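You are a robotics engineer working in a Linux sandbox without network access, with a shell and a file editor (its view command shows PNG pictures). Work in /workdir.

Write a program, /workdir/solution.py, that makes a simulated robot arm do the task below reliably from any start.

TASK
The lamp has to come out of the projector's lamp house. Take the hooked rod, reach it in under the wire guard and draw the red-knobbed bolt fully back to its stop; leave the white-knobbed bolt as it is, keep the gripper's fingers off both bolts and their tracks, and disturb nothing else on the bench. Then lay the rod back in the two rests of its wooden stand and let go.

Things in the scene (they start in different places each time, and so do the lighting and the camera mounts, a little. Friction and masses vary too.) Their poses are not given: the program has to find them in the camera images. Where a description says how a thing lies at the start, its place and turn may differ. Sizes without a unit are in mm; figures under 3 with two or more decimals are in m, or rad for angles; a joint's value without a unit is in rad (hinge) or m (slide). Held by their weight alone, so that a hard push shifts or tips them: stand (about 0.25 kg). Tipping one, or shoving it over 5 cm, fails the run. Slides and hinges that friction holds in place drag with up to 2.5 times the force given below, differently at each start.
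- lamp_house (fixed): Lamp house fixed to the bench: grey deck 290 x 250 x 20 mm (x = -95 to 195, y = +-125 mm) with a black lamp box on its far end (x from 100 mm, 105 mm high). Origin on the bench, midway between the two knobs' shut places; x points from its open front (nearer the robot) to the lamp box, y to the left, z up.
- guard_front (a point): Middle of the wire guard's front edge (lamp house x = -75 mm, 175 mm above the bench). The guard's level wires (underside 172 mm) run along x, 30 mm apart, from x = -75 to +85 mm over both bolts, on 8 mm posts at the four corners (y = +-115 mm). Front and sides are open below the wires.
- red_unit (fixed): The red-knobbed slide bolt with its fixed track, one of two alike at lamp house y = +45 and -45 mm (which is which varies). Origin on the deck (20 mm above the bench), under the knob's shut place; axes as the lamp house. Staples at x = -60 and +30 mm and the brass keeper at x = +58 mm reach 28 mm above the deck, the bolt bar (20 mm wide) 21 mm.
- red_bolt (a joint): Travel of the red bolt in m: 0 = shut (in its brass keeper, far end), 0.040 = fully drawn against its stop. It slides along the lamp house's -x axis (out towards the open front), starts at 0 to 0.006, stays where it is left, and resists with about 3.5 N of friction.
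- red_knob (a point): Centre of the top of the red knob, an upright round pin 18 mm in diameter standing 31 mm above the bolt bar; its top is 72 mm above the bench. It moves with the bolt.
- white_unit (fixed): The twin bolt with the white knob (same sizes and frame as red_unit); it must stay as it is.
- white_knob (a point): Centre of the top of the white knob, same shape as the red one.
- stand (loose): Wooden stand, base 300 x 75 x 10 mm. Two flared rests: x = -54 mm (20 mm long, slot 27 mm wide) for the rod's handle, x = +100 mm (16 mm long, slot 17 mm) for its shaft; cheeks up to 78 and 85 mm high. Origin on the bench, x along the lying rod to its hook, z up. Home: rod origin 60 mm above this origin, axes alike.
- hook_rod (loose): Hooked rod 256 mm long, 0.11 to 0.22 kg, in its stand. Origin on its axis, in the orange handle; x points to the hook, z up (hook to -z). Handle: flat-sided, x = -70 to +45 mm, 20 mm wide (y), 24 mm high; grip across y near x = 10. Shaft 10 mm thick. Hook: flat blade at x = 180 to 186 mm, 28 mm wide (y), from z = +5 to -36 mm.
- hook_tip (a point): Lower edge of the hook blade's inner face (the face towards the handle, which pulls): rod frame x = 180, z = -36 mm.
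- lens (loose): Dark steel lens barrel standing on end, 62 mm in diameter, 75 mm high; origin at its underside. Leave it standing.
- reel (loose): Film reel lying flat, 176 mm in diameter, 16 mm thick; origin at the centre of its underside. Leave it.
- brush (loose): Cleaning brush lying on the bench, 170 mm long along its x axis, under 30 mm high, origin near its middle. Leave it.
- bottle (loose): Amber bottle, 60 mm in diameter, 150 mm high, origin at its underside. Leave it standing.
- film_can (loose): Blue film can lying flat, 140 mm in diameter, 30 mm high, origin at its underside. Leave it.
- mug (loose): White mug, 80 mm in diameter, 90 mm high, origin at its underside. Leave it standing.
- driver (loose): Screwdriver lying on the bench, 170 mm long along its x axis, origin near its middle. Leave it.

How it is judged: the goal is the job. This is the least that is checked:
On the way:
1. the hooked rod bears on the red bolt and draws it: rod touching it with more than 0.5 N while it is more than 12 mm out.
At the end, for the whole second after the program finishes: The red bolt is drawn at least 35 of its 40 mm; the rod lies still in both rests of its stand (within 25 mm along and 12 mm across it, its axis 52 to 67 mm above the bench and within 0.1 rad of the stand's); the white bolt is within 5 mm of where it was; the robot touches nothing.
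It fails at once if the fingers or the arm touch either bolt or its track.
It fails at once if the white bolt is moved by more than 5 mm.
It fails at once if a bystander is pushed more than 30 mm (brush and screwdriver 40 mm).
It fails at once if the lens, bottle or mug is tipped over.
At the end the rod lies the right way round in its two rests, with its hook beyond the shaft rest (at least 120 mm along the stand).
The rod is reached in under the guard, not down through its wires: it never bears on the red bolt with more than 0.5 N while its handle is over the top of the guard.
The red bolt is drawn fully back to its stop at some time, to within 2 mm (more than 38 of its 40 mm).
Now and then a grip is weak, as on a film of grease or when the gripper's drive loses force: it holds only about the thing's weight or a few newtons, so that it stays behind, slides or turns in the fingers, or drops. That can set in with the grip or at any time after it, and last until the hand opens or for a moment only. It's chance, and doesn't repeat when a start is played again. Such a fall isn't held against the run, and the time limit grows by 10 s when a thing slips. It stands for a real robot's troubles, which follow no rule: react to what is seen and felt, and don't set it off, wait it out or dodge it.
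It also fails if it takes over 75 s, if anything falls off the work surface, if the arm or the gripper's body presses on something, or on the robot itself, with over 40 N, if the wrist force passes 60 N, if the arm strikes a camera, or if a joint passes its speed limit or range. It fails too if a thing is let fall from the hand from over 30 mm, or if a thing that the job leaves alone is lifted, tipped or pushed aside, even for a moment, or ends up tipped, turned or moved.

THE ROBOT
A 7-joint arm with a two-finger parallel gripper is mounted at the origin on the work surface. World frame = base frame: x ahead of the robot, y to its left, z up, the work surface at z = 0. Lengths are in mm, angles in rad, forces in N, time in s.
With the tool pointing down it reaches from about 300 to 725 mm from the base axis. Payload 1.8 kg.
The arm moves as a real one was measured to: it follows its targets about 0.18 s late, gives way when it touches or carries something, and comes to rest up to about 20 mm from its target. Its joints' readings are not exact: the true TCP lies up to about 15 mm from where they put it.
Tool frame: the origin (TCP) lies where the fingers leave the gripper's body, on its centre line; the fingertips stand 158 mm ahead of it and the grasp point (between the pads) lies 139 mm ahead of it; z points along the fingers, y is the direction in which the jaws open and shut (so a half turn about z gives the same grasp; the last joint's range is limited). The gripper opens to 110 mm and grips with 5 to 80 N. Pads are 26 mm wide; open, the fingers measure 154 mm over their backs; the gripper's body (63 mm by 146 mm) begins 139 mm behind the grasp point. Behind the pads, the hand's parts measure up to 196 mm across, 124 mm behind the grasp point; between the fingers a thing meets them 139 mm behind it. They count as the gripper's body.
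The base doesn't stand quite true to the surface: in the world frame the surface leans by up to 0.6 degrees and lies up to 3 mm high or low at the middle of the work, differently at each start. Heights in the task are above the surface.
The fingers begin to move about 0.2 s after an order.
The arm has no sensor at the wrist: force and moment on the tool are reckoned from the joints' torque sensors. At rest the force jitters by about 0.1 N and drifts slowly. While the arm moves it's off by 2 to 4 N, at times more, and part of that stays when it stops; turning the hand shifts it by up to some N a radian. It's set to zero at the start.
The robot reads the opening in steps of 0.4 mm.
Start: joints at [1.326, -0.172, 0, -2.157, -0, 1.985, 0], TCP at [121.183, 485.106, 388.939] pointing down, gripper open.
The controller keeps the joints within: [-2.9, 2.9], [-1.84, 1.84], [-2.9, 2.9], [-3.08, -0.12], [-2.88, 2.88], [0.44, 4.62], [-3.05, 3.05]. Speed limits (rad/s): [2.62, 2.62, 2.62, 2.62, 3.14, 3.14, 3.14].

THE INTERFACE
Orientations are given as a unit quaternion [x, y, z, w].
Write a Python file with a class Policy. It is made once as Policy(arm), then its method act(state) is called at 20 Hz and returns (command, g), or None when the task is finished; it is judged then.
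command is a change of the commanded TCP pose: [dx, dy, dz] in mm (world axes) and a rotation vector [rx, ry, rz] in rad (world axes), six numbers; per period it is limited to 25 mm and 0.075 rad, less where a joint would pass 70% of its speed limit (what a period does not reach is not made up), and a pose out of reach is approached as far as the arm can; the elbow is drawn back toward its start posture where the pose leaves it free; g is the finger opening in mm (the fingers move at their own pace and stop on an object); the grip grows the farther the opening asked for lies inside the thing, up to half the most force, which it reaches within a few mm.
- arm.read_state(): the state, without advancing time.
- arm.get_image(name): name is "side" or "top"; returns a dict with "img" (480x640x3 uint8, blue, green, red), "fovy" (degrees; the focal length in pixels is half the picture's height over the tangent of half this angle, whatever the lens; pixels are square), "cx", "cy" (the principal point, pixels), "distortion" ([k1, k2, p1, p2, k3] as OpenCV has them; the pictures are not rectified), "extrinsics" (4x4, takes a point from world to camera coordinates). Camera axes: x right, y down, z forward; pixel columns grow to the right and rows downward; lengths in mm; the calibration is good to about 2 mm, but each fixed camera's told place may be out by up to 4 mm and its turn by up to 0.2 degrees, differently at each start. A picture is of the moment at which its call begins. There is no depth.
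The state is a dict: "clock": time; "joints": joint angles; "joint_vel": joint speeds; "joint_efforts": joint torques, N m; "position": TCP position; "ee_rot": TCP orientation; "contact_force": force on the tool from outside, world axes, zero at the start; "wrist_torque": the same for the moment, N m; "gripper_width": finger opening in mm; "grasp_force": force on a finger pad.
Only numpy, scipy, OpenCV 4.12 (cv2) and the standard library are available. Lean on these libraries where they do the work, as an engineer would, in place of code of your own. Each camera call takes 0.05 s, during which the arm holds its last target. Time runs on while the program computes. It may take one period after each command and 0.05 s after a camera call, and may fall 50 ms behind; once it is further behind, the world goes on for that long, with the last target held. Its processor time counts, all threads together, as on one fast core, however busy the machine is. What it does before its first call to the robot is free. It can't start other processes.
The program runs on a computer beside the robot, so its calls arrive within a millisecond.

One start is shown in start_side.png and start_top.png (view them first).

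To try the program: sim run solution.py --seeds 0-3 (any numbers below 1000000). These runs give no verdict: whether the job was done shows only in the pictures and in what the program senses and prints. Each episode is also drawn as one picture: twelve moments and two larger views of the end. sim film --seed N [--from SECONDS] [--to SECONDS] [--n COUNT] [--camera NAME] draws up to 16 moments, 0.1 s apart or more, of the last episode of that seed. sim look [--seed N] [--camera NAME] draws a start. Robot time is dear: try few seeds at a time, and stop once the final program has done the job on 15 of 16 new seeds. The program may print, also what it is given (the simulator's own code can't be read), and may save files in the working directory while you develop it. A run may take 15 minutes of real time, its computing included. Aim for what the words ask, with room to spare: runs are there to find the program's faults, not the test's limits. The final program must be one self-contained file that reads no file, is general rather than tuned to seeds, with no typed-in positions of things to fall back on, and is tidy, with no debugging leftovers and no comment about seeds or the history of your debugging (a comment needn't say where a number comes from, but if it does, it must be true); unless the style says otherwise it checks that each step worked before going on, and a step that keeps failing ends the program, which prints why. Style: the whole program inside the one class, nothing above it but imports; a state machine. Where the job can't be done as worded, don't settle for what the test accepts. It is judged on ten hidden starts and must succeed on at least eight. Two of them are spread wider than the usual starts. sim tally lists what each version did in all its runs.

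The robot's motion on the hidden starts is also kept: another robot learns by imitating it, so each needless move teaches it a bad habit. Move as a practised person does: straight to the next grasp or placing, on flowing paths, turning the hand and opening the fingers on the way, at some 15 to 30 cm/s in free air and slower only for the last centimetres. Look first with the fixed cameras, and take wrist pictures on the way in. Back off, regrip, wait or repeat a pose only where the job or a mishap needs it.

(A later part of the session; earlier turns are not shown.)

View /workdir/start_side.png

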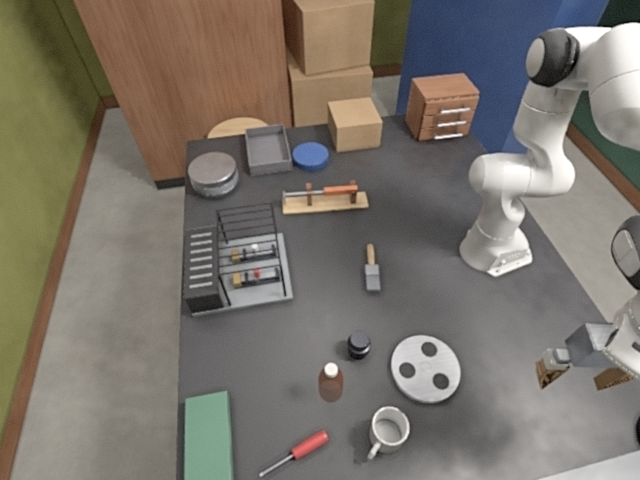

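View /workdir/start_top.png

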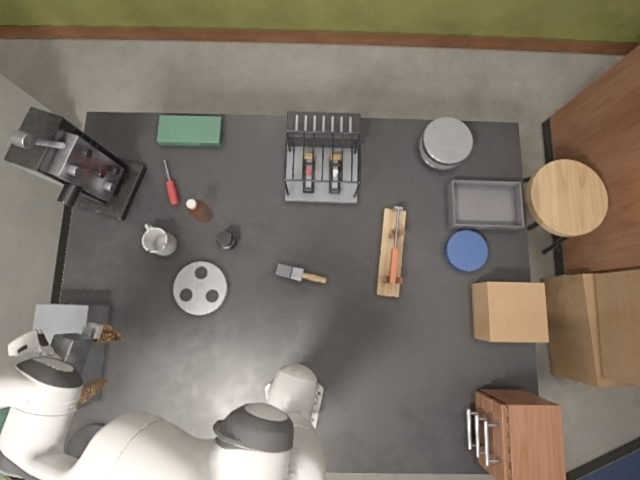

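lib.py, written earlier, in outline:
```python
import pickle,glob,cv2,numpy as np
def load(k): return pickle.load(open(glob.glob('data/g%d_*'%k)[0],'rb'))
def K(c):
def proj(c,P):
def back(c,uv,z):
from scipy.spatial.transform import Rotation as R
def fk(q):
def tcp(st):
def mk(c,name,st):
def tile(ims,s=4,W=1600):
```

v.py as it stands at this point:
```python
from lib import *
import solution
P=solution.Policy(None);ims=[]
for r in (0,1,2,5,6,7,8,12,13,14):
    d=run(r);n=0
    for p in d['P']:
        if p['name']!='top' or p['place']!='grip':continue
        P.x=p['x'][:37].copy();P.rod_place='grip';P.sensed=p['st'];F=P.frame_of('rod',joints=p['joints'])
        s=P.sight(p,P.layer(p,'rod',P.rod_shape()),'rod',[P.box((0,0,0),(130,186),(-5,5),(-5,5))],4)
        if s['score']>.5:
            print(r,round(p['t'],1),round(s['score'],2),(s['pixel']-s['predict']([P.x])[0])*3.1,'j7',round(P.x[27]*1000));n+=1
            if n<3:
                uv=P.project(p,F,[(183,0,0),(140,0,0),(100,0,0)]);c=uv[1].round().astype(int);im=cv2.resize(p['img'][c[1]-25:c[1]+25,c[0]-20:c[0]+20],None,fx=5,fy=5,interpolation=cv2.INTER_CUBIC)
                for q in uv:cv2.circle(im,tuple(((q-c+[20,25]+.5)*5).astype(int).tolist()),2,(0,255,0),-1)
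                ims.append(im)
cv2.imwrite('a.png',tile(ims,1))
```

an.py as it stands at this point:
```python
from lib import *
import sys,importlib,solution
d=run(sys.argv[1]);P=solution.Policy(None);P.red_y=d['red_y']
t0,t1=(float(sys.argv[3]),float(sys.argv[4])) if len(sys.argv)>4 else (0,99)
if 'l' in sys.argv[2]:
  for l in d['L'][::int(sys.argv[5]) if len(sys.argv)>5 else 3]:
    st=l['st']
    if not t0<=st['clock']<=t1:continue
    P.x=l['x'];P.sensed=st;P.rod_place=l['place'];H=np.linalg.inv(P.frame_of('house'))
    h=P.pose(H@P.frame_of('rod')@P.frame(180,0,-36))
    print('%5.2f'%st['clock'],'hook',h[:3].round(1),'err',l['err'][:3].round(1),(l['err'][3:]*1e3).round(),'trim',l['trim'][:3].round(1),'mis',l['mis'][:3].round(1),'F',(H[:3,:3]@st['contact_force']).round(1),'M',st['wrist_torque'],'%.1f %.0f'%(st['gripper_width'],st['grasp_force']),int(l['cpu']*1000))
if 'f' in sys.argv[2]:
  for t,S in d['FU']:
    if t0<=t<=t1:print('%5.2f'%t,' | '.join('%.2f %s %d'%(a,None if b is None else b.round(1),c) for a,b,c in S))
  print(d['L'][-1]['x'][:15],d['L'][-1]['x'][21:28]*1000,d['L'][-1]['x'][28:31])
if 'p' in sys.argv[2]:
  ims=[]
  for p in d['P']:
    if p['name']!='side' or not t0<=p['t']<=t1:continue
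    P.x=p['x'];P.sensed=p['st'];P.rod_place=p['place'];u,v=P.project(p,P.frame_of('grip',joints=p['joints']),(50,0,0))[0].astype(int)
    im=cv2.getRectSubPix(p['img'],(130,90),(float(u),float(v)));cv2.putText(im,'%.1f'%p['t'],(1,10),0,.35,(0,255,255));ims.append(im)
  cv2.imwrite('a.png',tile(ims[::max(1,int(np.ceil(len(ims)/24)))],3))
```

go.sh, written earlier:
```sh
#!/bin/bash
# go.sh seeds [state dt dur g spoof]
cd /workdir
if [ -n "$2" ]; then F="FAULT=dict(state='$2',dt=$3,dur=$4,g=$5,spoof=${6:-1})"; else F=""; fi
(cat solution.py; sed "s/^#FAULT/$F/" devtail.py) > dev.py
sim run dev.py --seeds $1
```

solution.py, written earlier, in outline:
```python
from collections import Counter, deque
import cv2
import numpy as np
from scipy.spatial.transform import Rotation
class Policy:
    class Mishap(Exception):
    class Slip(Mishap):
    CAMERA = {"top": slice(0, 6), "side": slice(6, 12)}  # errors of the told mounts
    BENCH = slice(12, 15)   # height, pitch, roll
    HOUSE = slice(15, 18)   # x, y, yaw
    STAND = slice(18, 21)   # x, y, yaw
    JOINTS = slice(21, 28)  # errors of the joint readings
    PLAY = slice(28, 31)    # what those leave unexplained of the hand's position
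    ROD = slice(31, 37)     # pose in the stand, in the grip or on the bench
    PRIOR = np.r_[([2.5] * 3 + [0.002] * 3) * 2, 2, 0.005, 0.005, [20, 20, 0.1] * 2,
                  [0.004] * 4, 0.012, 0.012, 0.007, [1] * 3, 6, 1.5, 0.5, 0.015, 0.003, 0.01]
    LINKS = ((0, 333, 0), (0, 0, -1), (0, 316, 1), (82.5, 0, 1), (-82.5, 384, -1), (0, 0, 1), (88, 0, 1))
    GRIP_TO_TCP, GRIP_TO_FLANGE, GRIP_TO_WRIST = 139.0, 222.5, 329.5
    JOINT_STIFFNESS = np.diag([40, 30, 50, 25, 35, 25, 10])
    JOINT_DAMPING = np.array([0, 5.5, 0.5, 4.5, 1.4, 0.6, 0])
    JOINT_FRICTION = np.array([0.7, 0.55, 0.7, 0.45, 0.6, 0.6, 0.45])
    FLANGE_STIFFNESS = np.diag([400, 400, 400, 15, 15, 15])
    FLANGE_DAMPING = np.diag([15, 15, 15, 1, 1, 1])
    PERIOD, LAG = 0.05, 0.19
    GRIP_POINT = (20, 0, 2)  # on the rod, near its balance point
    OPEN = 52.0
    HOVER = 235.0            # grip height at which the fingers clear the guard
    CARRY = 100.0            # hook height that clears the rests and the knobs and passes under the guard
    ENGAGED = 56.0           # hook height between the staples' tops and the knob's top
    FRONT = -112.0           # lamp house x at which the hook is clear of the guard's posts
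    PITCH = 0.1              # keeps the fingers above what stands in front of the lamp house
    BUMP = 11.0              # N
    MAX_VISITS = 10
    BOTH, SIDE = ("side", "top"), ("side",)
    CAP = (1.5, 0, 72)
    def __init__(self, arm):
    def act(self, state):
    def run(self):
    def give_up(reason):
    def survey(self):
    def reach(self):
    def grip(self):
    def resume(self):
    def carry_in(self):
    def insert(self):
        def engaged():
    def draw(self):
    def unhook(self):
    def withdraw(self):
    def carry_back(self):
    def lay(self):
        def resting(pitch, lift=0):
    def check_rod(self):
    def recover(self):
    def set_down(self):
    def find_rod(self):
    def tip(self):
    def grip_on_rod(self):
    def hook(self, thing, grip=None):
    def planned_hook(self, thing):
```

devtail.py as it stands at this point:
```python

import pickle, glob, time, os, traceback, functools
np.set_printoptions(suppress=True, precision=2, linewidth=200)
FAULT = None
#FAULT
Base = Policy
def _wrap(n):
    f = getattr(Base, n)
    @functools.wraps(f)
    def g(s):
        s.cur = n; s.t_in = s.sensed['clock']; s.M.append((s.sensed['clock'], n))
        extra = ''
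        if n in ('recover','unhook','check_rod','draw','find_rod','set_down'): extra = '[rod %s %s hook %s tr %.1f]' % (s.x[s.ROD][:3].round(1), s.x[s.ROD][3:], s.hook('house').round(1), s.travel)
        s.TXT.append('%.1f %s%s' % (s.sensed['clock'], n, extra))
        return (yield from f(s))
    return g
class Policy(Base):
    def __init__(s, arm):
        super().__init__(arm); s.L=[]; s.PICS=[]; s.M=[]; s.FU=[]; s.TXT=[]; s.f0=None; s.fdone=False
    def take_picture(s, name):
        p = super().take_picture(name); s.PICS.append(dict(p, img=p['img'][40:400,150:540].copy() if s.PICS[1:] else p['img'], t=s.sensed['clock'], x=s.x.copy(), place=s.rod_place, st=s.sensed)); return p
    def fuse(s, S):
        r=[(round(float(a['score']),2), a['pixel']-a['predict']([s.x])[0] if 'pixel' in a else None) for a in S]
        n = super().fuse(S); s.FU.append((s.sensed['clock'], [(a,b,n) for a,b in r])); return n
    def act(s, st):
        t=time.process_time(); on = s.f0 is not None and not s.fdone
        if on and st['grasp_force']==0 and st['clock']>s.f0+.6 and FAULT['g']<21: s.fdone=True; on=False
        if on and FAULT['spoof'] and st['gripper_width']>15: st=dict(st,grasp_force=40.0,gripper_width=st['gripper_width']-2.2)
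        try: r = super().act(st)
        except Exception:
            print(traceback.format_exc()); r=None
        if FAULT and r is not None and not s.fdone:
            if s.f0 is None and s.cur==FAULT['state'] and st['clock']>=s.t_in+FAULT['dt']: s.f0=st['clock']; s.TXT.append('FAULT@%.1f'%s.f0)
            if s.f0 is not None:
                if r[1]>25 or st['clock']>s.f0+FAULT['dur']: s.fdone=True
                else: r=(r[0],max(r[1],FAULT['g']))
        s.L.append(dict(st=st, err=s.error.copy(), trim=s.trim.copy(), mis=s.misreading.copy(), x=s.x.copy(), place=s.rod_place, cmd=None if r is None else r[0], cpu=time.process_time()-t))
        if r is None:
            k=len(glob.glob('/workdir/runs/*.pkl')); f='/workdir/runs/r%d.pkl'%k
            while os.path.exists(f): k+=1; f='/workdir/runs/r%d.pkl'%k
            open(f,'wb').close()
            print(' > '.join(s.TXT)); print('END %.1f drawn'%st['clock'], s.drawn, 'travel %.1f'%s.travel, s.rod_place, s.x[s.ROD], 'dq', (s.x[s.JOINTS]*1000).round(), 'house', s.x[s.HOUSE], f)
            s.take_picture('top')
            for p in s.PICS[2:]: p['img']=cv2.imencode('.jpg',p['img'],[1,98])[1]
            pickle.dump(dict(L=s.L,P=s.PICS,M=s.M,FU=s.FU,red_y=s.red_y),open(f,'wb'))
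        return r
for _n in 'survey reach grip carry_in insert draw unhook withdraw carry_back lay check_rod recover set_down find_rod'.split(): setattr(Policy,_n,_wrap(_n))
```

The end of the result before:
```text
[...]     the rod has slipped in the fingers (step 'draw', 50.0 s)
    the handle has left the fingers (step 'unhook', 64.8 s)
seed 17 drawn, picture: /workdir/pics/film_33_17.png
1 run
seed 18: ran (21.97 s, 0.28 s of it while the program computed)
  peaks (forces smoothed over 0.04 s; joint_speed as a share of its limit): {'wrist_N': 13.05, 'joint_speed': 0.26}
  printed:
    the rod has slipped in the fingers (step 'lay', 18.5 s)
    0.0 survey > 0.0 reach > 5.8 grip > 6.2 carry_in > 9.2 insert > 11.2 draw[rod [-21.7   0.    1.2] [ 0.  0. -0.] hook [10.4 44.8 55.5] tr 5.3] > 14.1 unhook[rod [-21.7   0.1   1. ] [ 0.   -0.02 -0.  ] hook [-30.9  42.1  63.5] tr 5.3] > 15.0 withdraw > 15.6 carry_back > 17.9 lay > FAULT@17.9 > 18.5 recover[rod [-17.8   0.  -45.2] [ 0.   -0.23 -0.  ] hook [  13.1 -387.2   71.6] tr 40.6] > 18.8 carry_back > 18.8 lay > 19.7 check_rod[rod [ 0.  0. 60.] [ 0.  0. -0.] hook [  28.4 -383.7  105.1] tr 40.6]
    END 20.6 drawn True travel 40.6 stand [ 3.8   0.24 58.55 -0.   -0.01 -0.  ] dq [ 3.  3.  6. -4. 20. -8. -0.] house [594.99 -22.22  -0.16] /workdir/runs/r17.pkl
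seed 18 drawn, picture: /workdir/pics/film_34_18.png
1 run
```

```bash
cd /workdir; cat > v.py <<'E'
from lib import *
import solution
P=solution.Policy(None);ims=[]
d=run(16)
for t in (12.3,16.7,16.9,21.6,24,25.5):
  for p in sorted(d['P'],key=lambda p:abs(p['t']-t))[:2 if t==16.9 else 1]:
    P.x=d['L'][-1]['x'];P.sensed=p['st'];c=P.project(p,P.frame_of('house'),(-80,-45,50))[0].astype(int);ims.append(p['img'][c[1]-55:c[1]+55,c[0]-65:c[0]+65])
cv2.imwrite('a.png',tile(ims,4))
E
python3 v.py; sim film --seed 17 --from 10.5 --to 26 --n 16 --camera side
```

View /workdir/a.png

```text
picture: /workdir/pics/part_1_17.png
```

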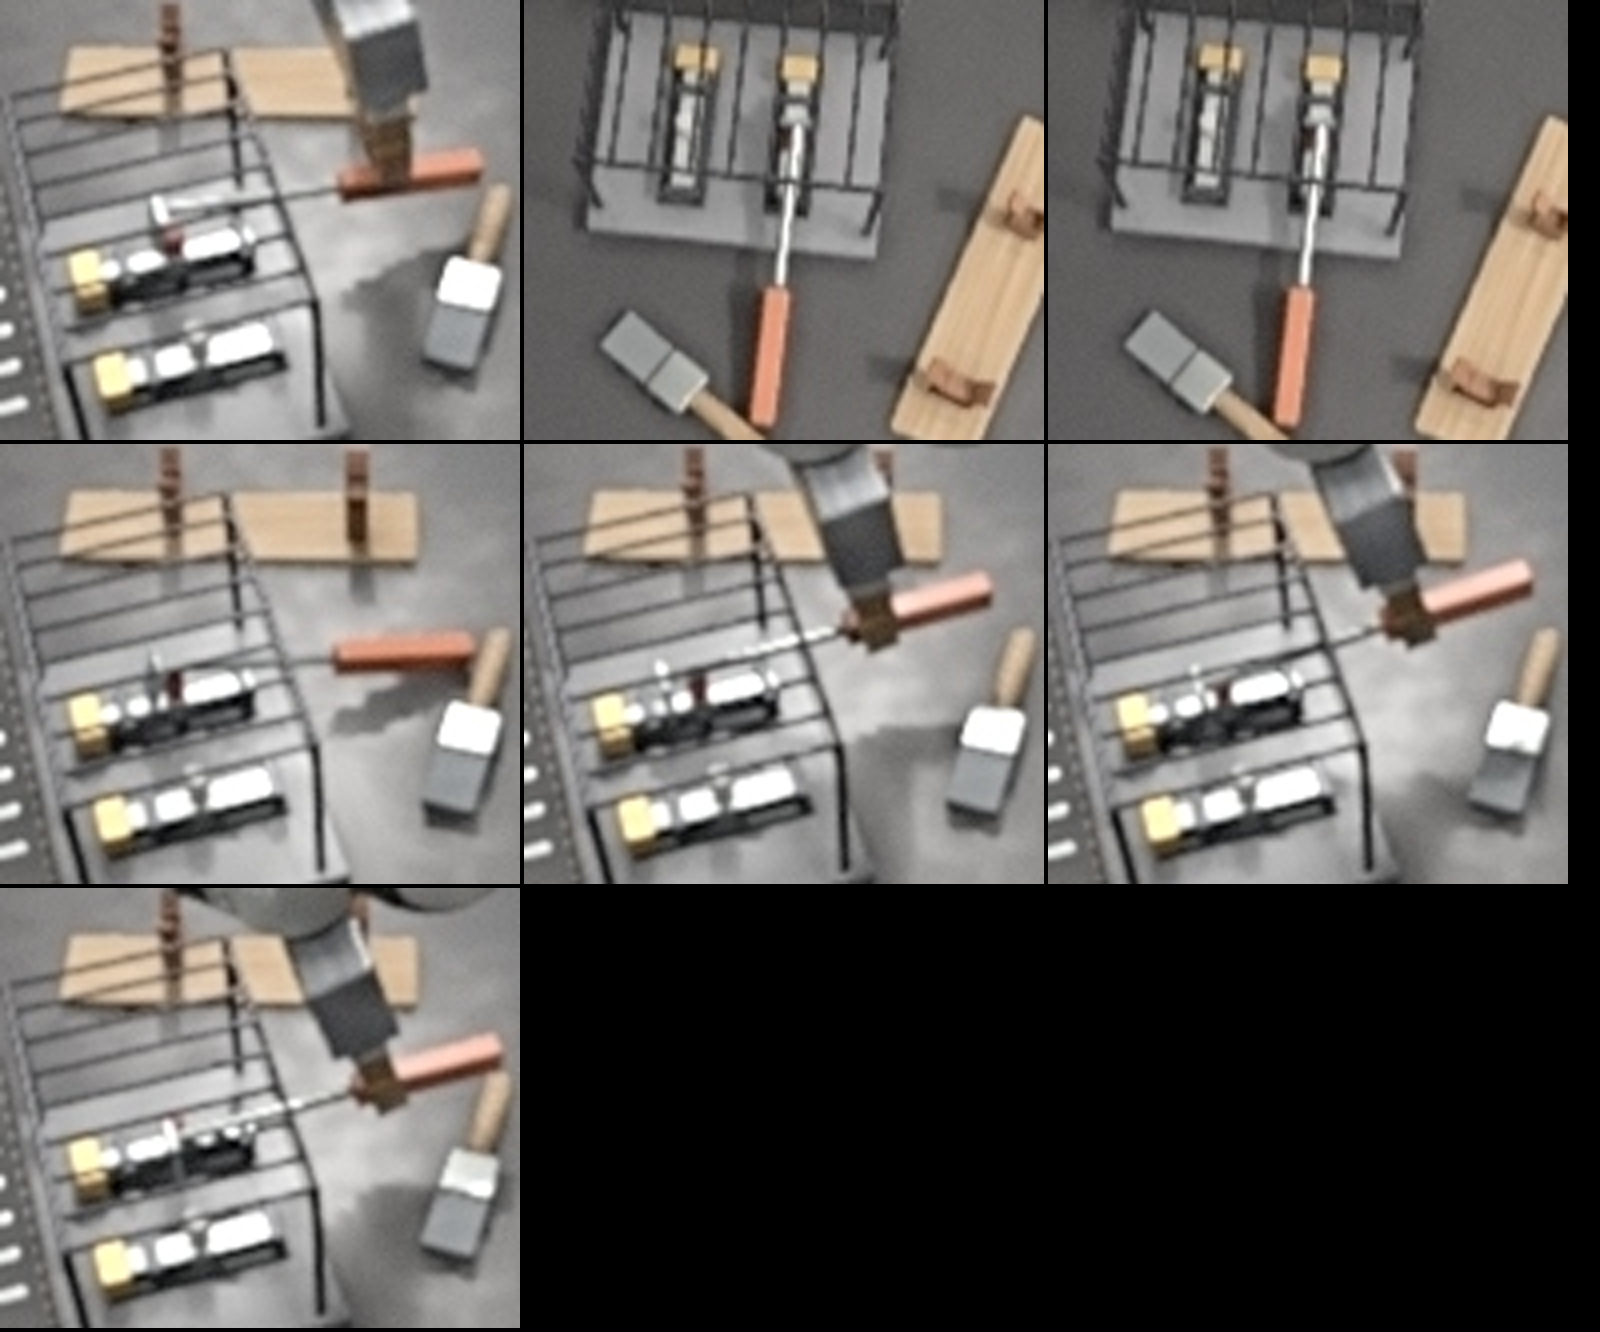

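View /workdir/pics/part_1_17.png

View /workdir/pics/film_33_17.png

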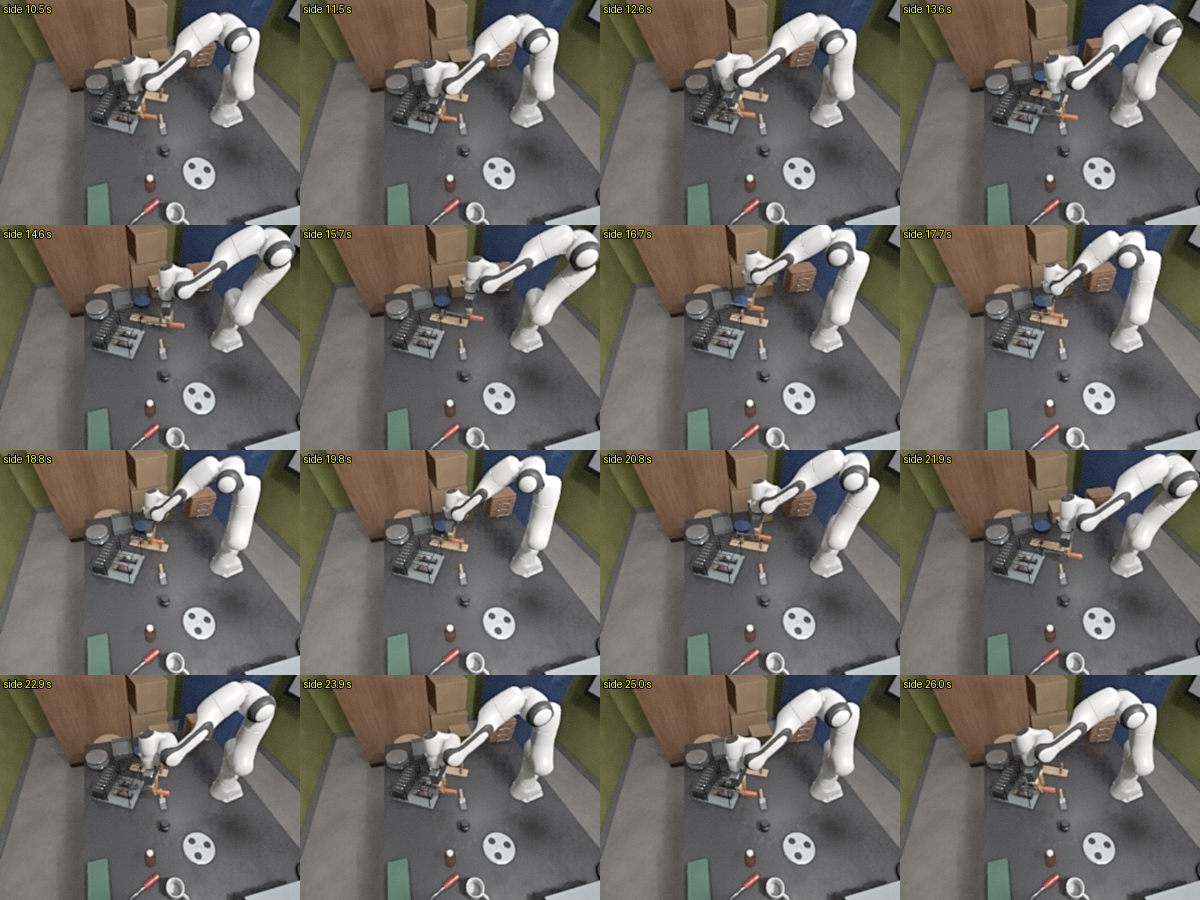

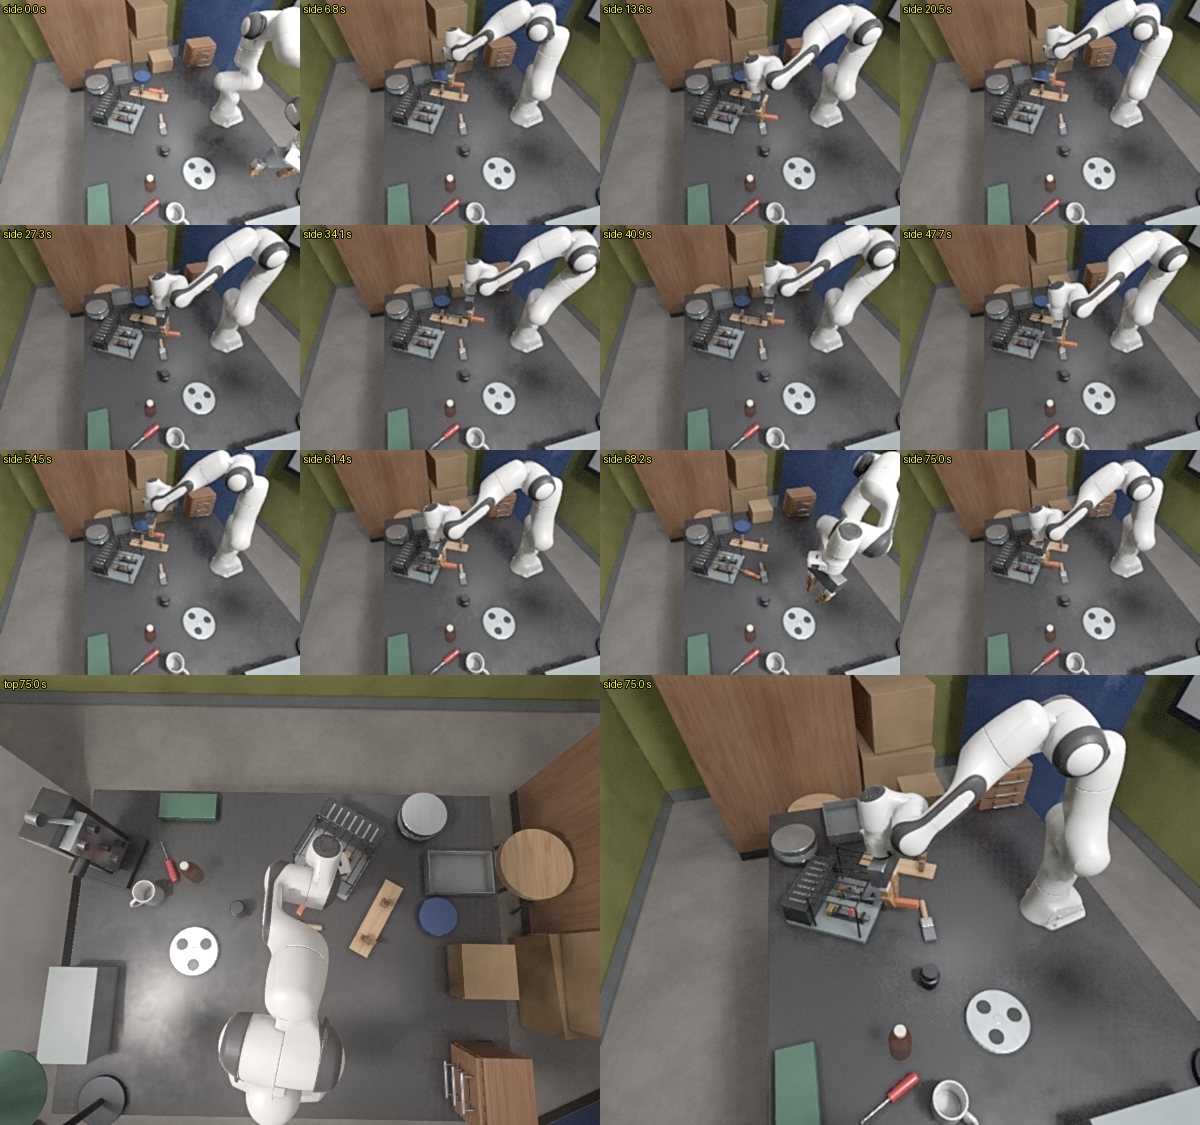

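```bash
cd /workdir; sed -i "s/^        if FAULT and r is not None/        if st['clock']>STOP: r=None\n&/; s/^FAULT = None/FAULT = None; STOP = 72/" devtail.py; sed -i 's/^(cat/[ -n "$STOP" ] \&\& F="$F\\nSTOP=$STOP"\n(cat/' go.sh; STOP=15 ./go.sh 17; python3 an.py 18 fp 8.5 15 | cut -c1-150 | awk '{k=$1; if(k==p) printf " ## %s", substr($0,7); else printf "\n%s",$0; p=k}'; python3 - <<'E'
import sys;sys.path.insert(0,'/workdir')
from lib import *
for p in run(18)['P'][12:]:print(round(p['t'],1),p['name'],p['x'][31:37],p['x'][21:28]*1000)
E
```

View /workdir/a.png

```text
seed 17: ran (16.37 s, 0.27 s of it while the program computed)
  peaks (forces smoothed over 0.04 s; joint_speed as a share of its limit): {'wrist_N': 3.45, 'joint_speed': 0.27}
  printed:
    the rod has slipped in the fingers (step 'draw', 11.1 s)
    the rod has slipped in the fingers (step 'carry_back', 14.2 s)
    0.0 survey > 0.0 reach > 5.6 grip > 6.0 carry_in > 8.8 insert > 10.8 draw[rod [-24.3   0.   -0.6] [ 0.   -0.01 -0.  ] hook [ 9.6 44.3 53.5] tr 6.5] > 11.1 recover[rod [-24.8  -0.    0.8] [ 0.   -0.07 -0.  ] hook [ 8.3 46.2 58.7] tr 6.5] > 11.4 withdraw > 13.2 carry_back > 14.2 recover[rod [-26.   -0.   -0.6] [ 0.   -0.02 -0.  ] hook [-120.8  -85.2   92.2] tr 6.5] > 14.5 carry_back
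    END 15.0 drawn False travel 6.5 grip [-28.33   0.11  -3.48  -0.     0.1   -0.  ] dq [  5.  -2.   4.  -2.  19. -10.  -5.] house [ 653.55 -154.51   -0.53] /workdir/runs/r18.pkl
seed 17 drawn, picture: /workdir/pics/film_35_17.png
1 run

 8.67 0.58 [-0.7 -0.1] 1 ## 0.82 [-0.1  0. ] 1 ## 0.77 [0.2 0.3] 1 | 0.57 [-4. -0.] 1
 8.97 0.56 [-0.4 -0.1] 1 ## 0.81 [-0.1  0.1] 1 ## 0.76 [0.5 0.4] 1 | 0.43 [4.4 1.2] 1
 9.27 0.86 [0.1 0.9] 1
 9.57 0.60 [-0.8 -0.2] 1 ## 0.72 [-0.1 -0.1] 1 ## 0.71 [-0.1  0.2] 1 | 0.18 [4.  0.8] 1
 9.87 0.60 [-0.4 -0.2] 1 ## 0.75 [-1.3 -0.1] 1 ## 0.77 [0.8 0.4] 1 | 0.34 [-2.9  0.1] 1
10.17 0.58 [-0.4 -0. ] 1 ## 0.82 [-0.  0.] 1 ## 0.78 [0.7 0.3] 1 | 0.00 None 1
10.47 0.63 [-0.5 -0. ] 1 ## 0.82 [ 0. -0.] 1 ## 0.78 [0.9 0.3] 1 | 0.00 None 1
10.77 0.66 [-0.2  0.1] 1 ## 0.83 [ 0.1 -0. ] 1 ## 0.79 [0.6 0.2] 2 | 0.54 [-0.6 -2.1] 2
11.07 0.64 [-0.2  0. ] 1 ## 0.81 [ 0.2 -0.1] 1 ## 0.78 [0.6 0.3] 2 | 0.52 [-1.1 -2.3] 2
11.42 0.78 [-1.1 -0.5] 1 ## 0.79 [1.9 0.6] 2 | 0.54 [-0.3 -1. ] 2 ## 0.79 [-0.1 -0.3] 1 ## 0.78 [0.9 0.5] 2 | 0.55 [-0.3 -0.6] 2
11.82 0.64 [-0.3  0.3] 1 ## 0.80 [-0.2 -0.4] 1 ## 0.77 [1.8 0.8] 2 | 0.47 [0.1 0.6] 2
12.12 0.63 [-0.4  0.2] 1 ## 0.81 [-0.4 -0.3] 1 ## 0.77 [0.9 0.5] 1 | 0.00 None 1
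12.42 0.59 [-0.2 -0. ] 1 ## 0.80 [-0.5 -0.3] 1 ## 0.75 [1.  0.5] 1 | 0.24 [-2.  -3.7] 1
12.72 0.59 [-0.2 -0.2] 1 ## 0.80 [-0.4 -0.3] 1 ## 0.75 [1.7 0.6] 1 | 0.31 [-1.5  1.8] 1
13.02 0.63 [-0.1 -0.3] 1 ## 0.74 [ 0.8 -0.1] 1 ## 0.75 [1.1 0.5] 1 | 0.27 [-1.5  2. ] 1
13.32 0.65 [-0.1 -0.1] 1 ## 0.76 [-0.6 -0.3] 1 ## 0.66 [1.9 0.5] 1 | 0.36 [-3.7  1. ] 1
13.62 0.62 [ 0.  -0.1] 1 ## 0.79 [-0.4 -0.3] 1 ## 0.76 [1.4 0.4] 1 | 0.47 [-3.   0.8] 1
13.92 0.63 [ 0.1 -0. ] 1 ## 0.79 [-0.4 -0.4] 1 ## 0.77 [1.1 0.3] 1 | 0.51 [-3.6  0.5] 1
14.22 0.58 [0. 0.] 1 ## 0.81 [-0.1 -0.3] 1 ## 0.77 [0.7 0.2] 2 | 0.56 [0.  1.5] 2
14.52 0.78 [-0.7  1.4] 1 ## 0.75 [3.  0.9] 2 | 0.46 [-0.4  3.9] 2 ## 0.78 [-0.7  0.7] 1 ## 0.72 [2.6 0.1] 1 | 0.36 [-1.4  1.3] 1 ## 0.56 [0.3 0. ] 1 ## 0.80 [-0.8  0.2] 1 ## 0.74 [2.9 0. ] 2 | 0.46 [-0.8  1.1] 2
14.82 0.56 [ 0.3 -0. ] 1 ## 0.80 [-0.8  0.2] 1 ## 0.73 [ 2.6 -0.2] 1 | 0.35 [-2.2 -0.1] 1
[-2.7   2.98  2.41 -0.   -0.   -0.    0.23 -1.61 -1.28  0.   -0.    0.   -0.96 -0.    0.  ] [  5.45  -2.14   4.43  -2.22  19.27 -10.29  -5.45] [ 1.47 6.3 side [-21.01  -0.02  -0.96  -0.    -0.    -0.  ] [  5.41  -1.52   5.03  -1.6   21.52 -13.16  -0.73]
6.6 side [-20.64  -0.01  -0.59   0.    -0.01   0.  ] [  5.59  -2.24   5.12  -1.47  21.38 -13.73  -2.7 ]
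6.9 side [-21.76  -0.01  -0.44   0.    -0.01  -0.  ] [  5.63  -2.45   5.15  -1.34  21.41 -14.11  -2.61]
7.2 side [-22.32  -0.01  -0.07   0.    -0.    -0.  ] [  5.68  -2.76   5.2   -1.22  21.29 -14.47  -3.17]
7.5 side [-22.9   -0.01   0.04   0.    -0.    -0.  ] [  5.72  -2.87   5.25  -1.17  21.37 -14.54  -3.36]
7.8 side [-23.3   -0.01   0.12   0.    -0.    -0.  ] [  5.73  -2.86   5.32  -1.12  21.41 -14.46  -3.79]
8.1 side [-23.39  -0.01   0.24   0.    -0.     0.  ] [  5.64  -2.6    5.45  -1.02  21.39 -14.17  -4.1 ]
8.4 side [-23.59  -0.01   0.18   0.    -0.     0.  ] [  5.58  -2.41   5.51  -0.99  21.36 -13.9   -4.22]
8.7 side [-23.6   -0.01   0.6    0.    -0.02  -0.  ] [  5.34  -2.7    5.49  -1.52  20.6  -13.81  -3.61]
9.0 side [-23.82  -0.01   0.43   0.    -0.02  -0.  ] [  5.04  -2.55   5.41  -1.34  20.26 -13.57  -3.87]
9.3 top [-24.    -0.     0.13   0.    -0.02  -0.  ] [  4.87  -2.44   5.39  -1.28  20.09 -13.36  -4.  ]
9.6 side [-23.74   0.     0.13   0.    -0.02  -0.  ] [  5.29  -1.76   5.3   -1.38  20.41 -11.58  -4.61]
9.9 side [-23.94   0.     0.04   0.    -0.02  -0.  ] [  5.28  -1.94   4.94  -1.55  19.79 -11.07  -4.92]
10.2 side [-23.53   0.01  -0.32   0.    -0.02  -0.  ] [  5.22  -1.98   4.92  -1.71  19.73 -10.79  -4.64]
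10.5 side [-23.83   0.01  -0.52   0.    -0.01  -0.  ] [  5.19  -2.     4.91  -1.78  19.66 -10.62  -4.65]
10.8 side [-24.26   0.    -0.64   0.    -0.01  -0.  ] [  5.17  -2.07   4.87  -1.83  19.55 -10.53  -4.6 ]
11.1 side [-24.48  -0.01   0.24   0.    -0.05  -0.  ] [  5.34  -2.2    4.6   -1.87  19.3  -10.72  -3.86]
11.4 side [-24.75  -0.01   0.83   0.    -0.07  -0.  ] [  5.45  -2.28   4.49  -1.92  19.14 -10.69  -4.51]
11.8 side [-25.92  -0.02   0.95   0.    -0.09  -0.  ] [  5.45  -2.28   4.49  -1.92  19.14 -10.69  -4.51]
12.1 side [-26.14  -0.01   0.76   0.    -0.08  -0.  ] [  5.47  -2.21   4.53  -1.86  19.07 -10.66  -5.8 ]
12.4 side [-25.99  -0.02   0.82   0.    -0.08  -0.  ] [  5.46  -2.15   4.53  -1.93  19.12 -10.51  -5.81]
12.7 side [-25.78  -0.02   0.7    0.    -0.07  -0.  ] [  5.43  -2.09   4.56  -2.01  19.2  -10.36  -5.74]
13.0 side [-25.69  -0.02   0.43   0.    -0.06  -0.  ] [  5.39  -2.07   4.58  -2.05  19.27 -10.3   -5.63]
13.3 side [-26.8   -0.02   0.07   0.    -0.06  -0.  ] [  5.37  -2.11   4.62  -2.11  19.34 -10.33  -5.54]
13.6 side [-26.54  -0.02   0.01   0.    -0.06  -0.  ] [  5.38  -2.04   4.61  -2.07  19.29 -10.29  -5.5 ]
13.9 side [-26.44  -0.02  -0.15   0.    -0.05  -0.  ] [  5.4   -2.01   4.61  -2.08  19.3  -10.26  -5.45]
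14.2 side [-26.14  -0.03  -0.11   0.    -0.04  -0.  ] [  5.4   -1.95   4.64  -2.05  19.34 -10.22  -5.44]
14.5 side [-26.03  -0.02  -0.59   0.    -0.02  -0.  ] [  5.56  -2.05   4.46  -2.13  19.22 -10.29  -5.56]
14.5 side [-28.3    0.09  -2.76  -0.     0.08  -0.  ] [  5.56  -2.05   4.46  -2.13  19.22 -10.29  -5.56]
14.8 side [-28.25   0.12  -3.36   0.     0.1   -0.  ] [  5.55  -2.15   4.39  -2.25  19.28 -10.24  -5.98]
15.0 top [-28.33   0.11  -3.48  -0.     0.1   -0.  ] [  5.45  -2.14   4.43  -2.22  19.27 -10.29  -5.45]
```

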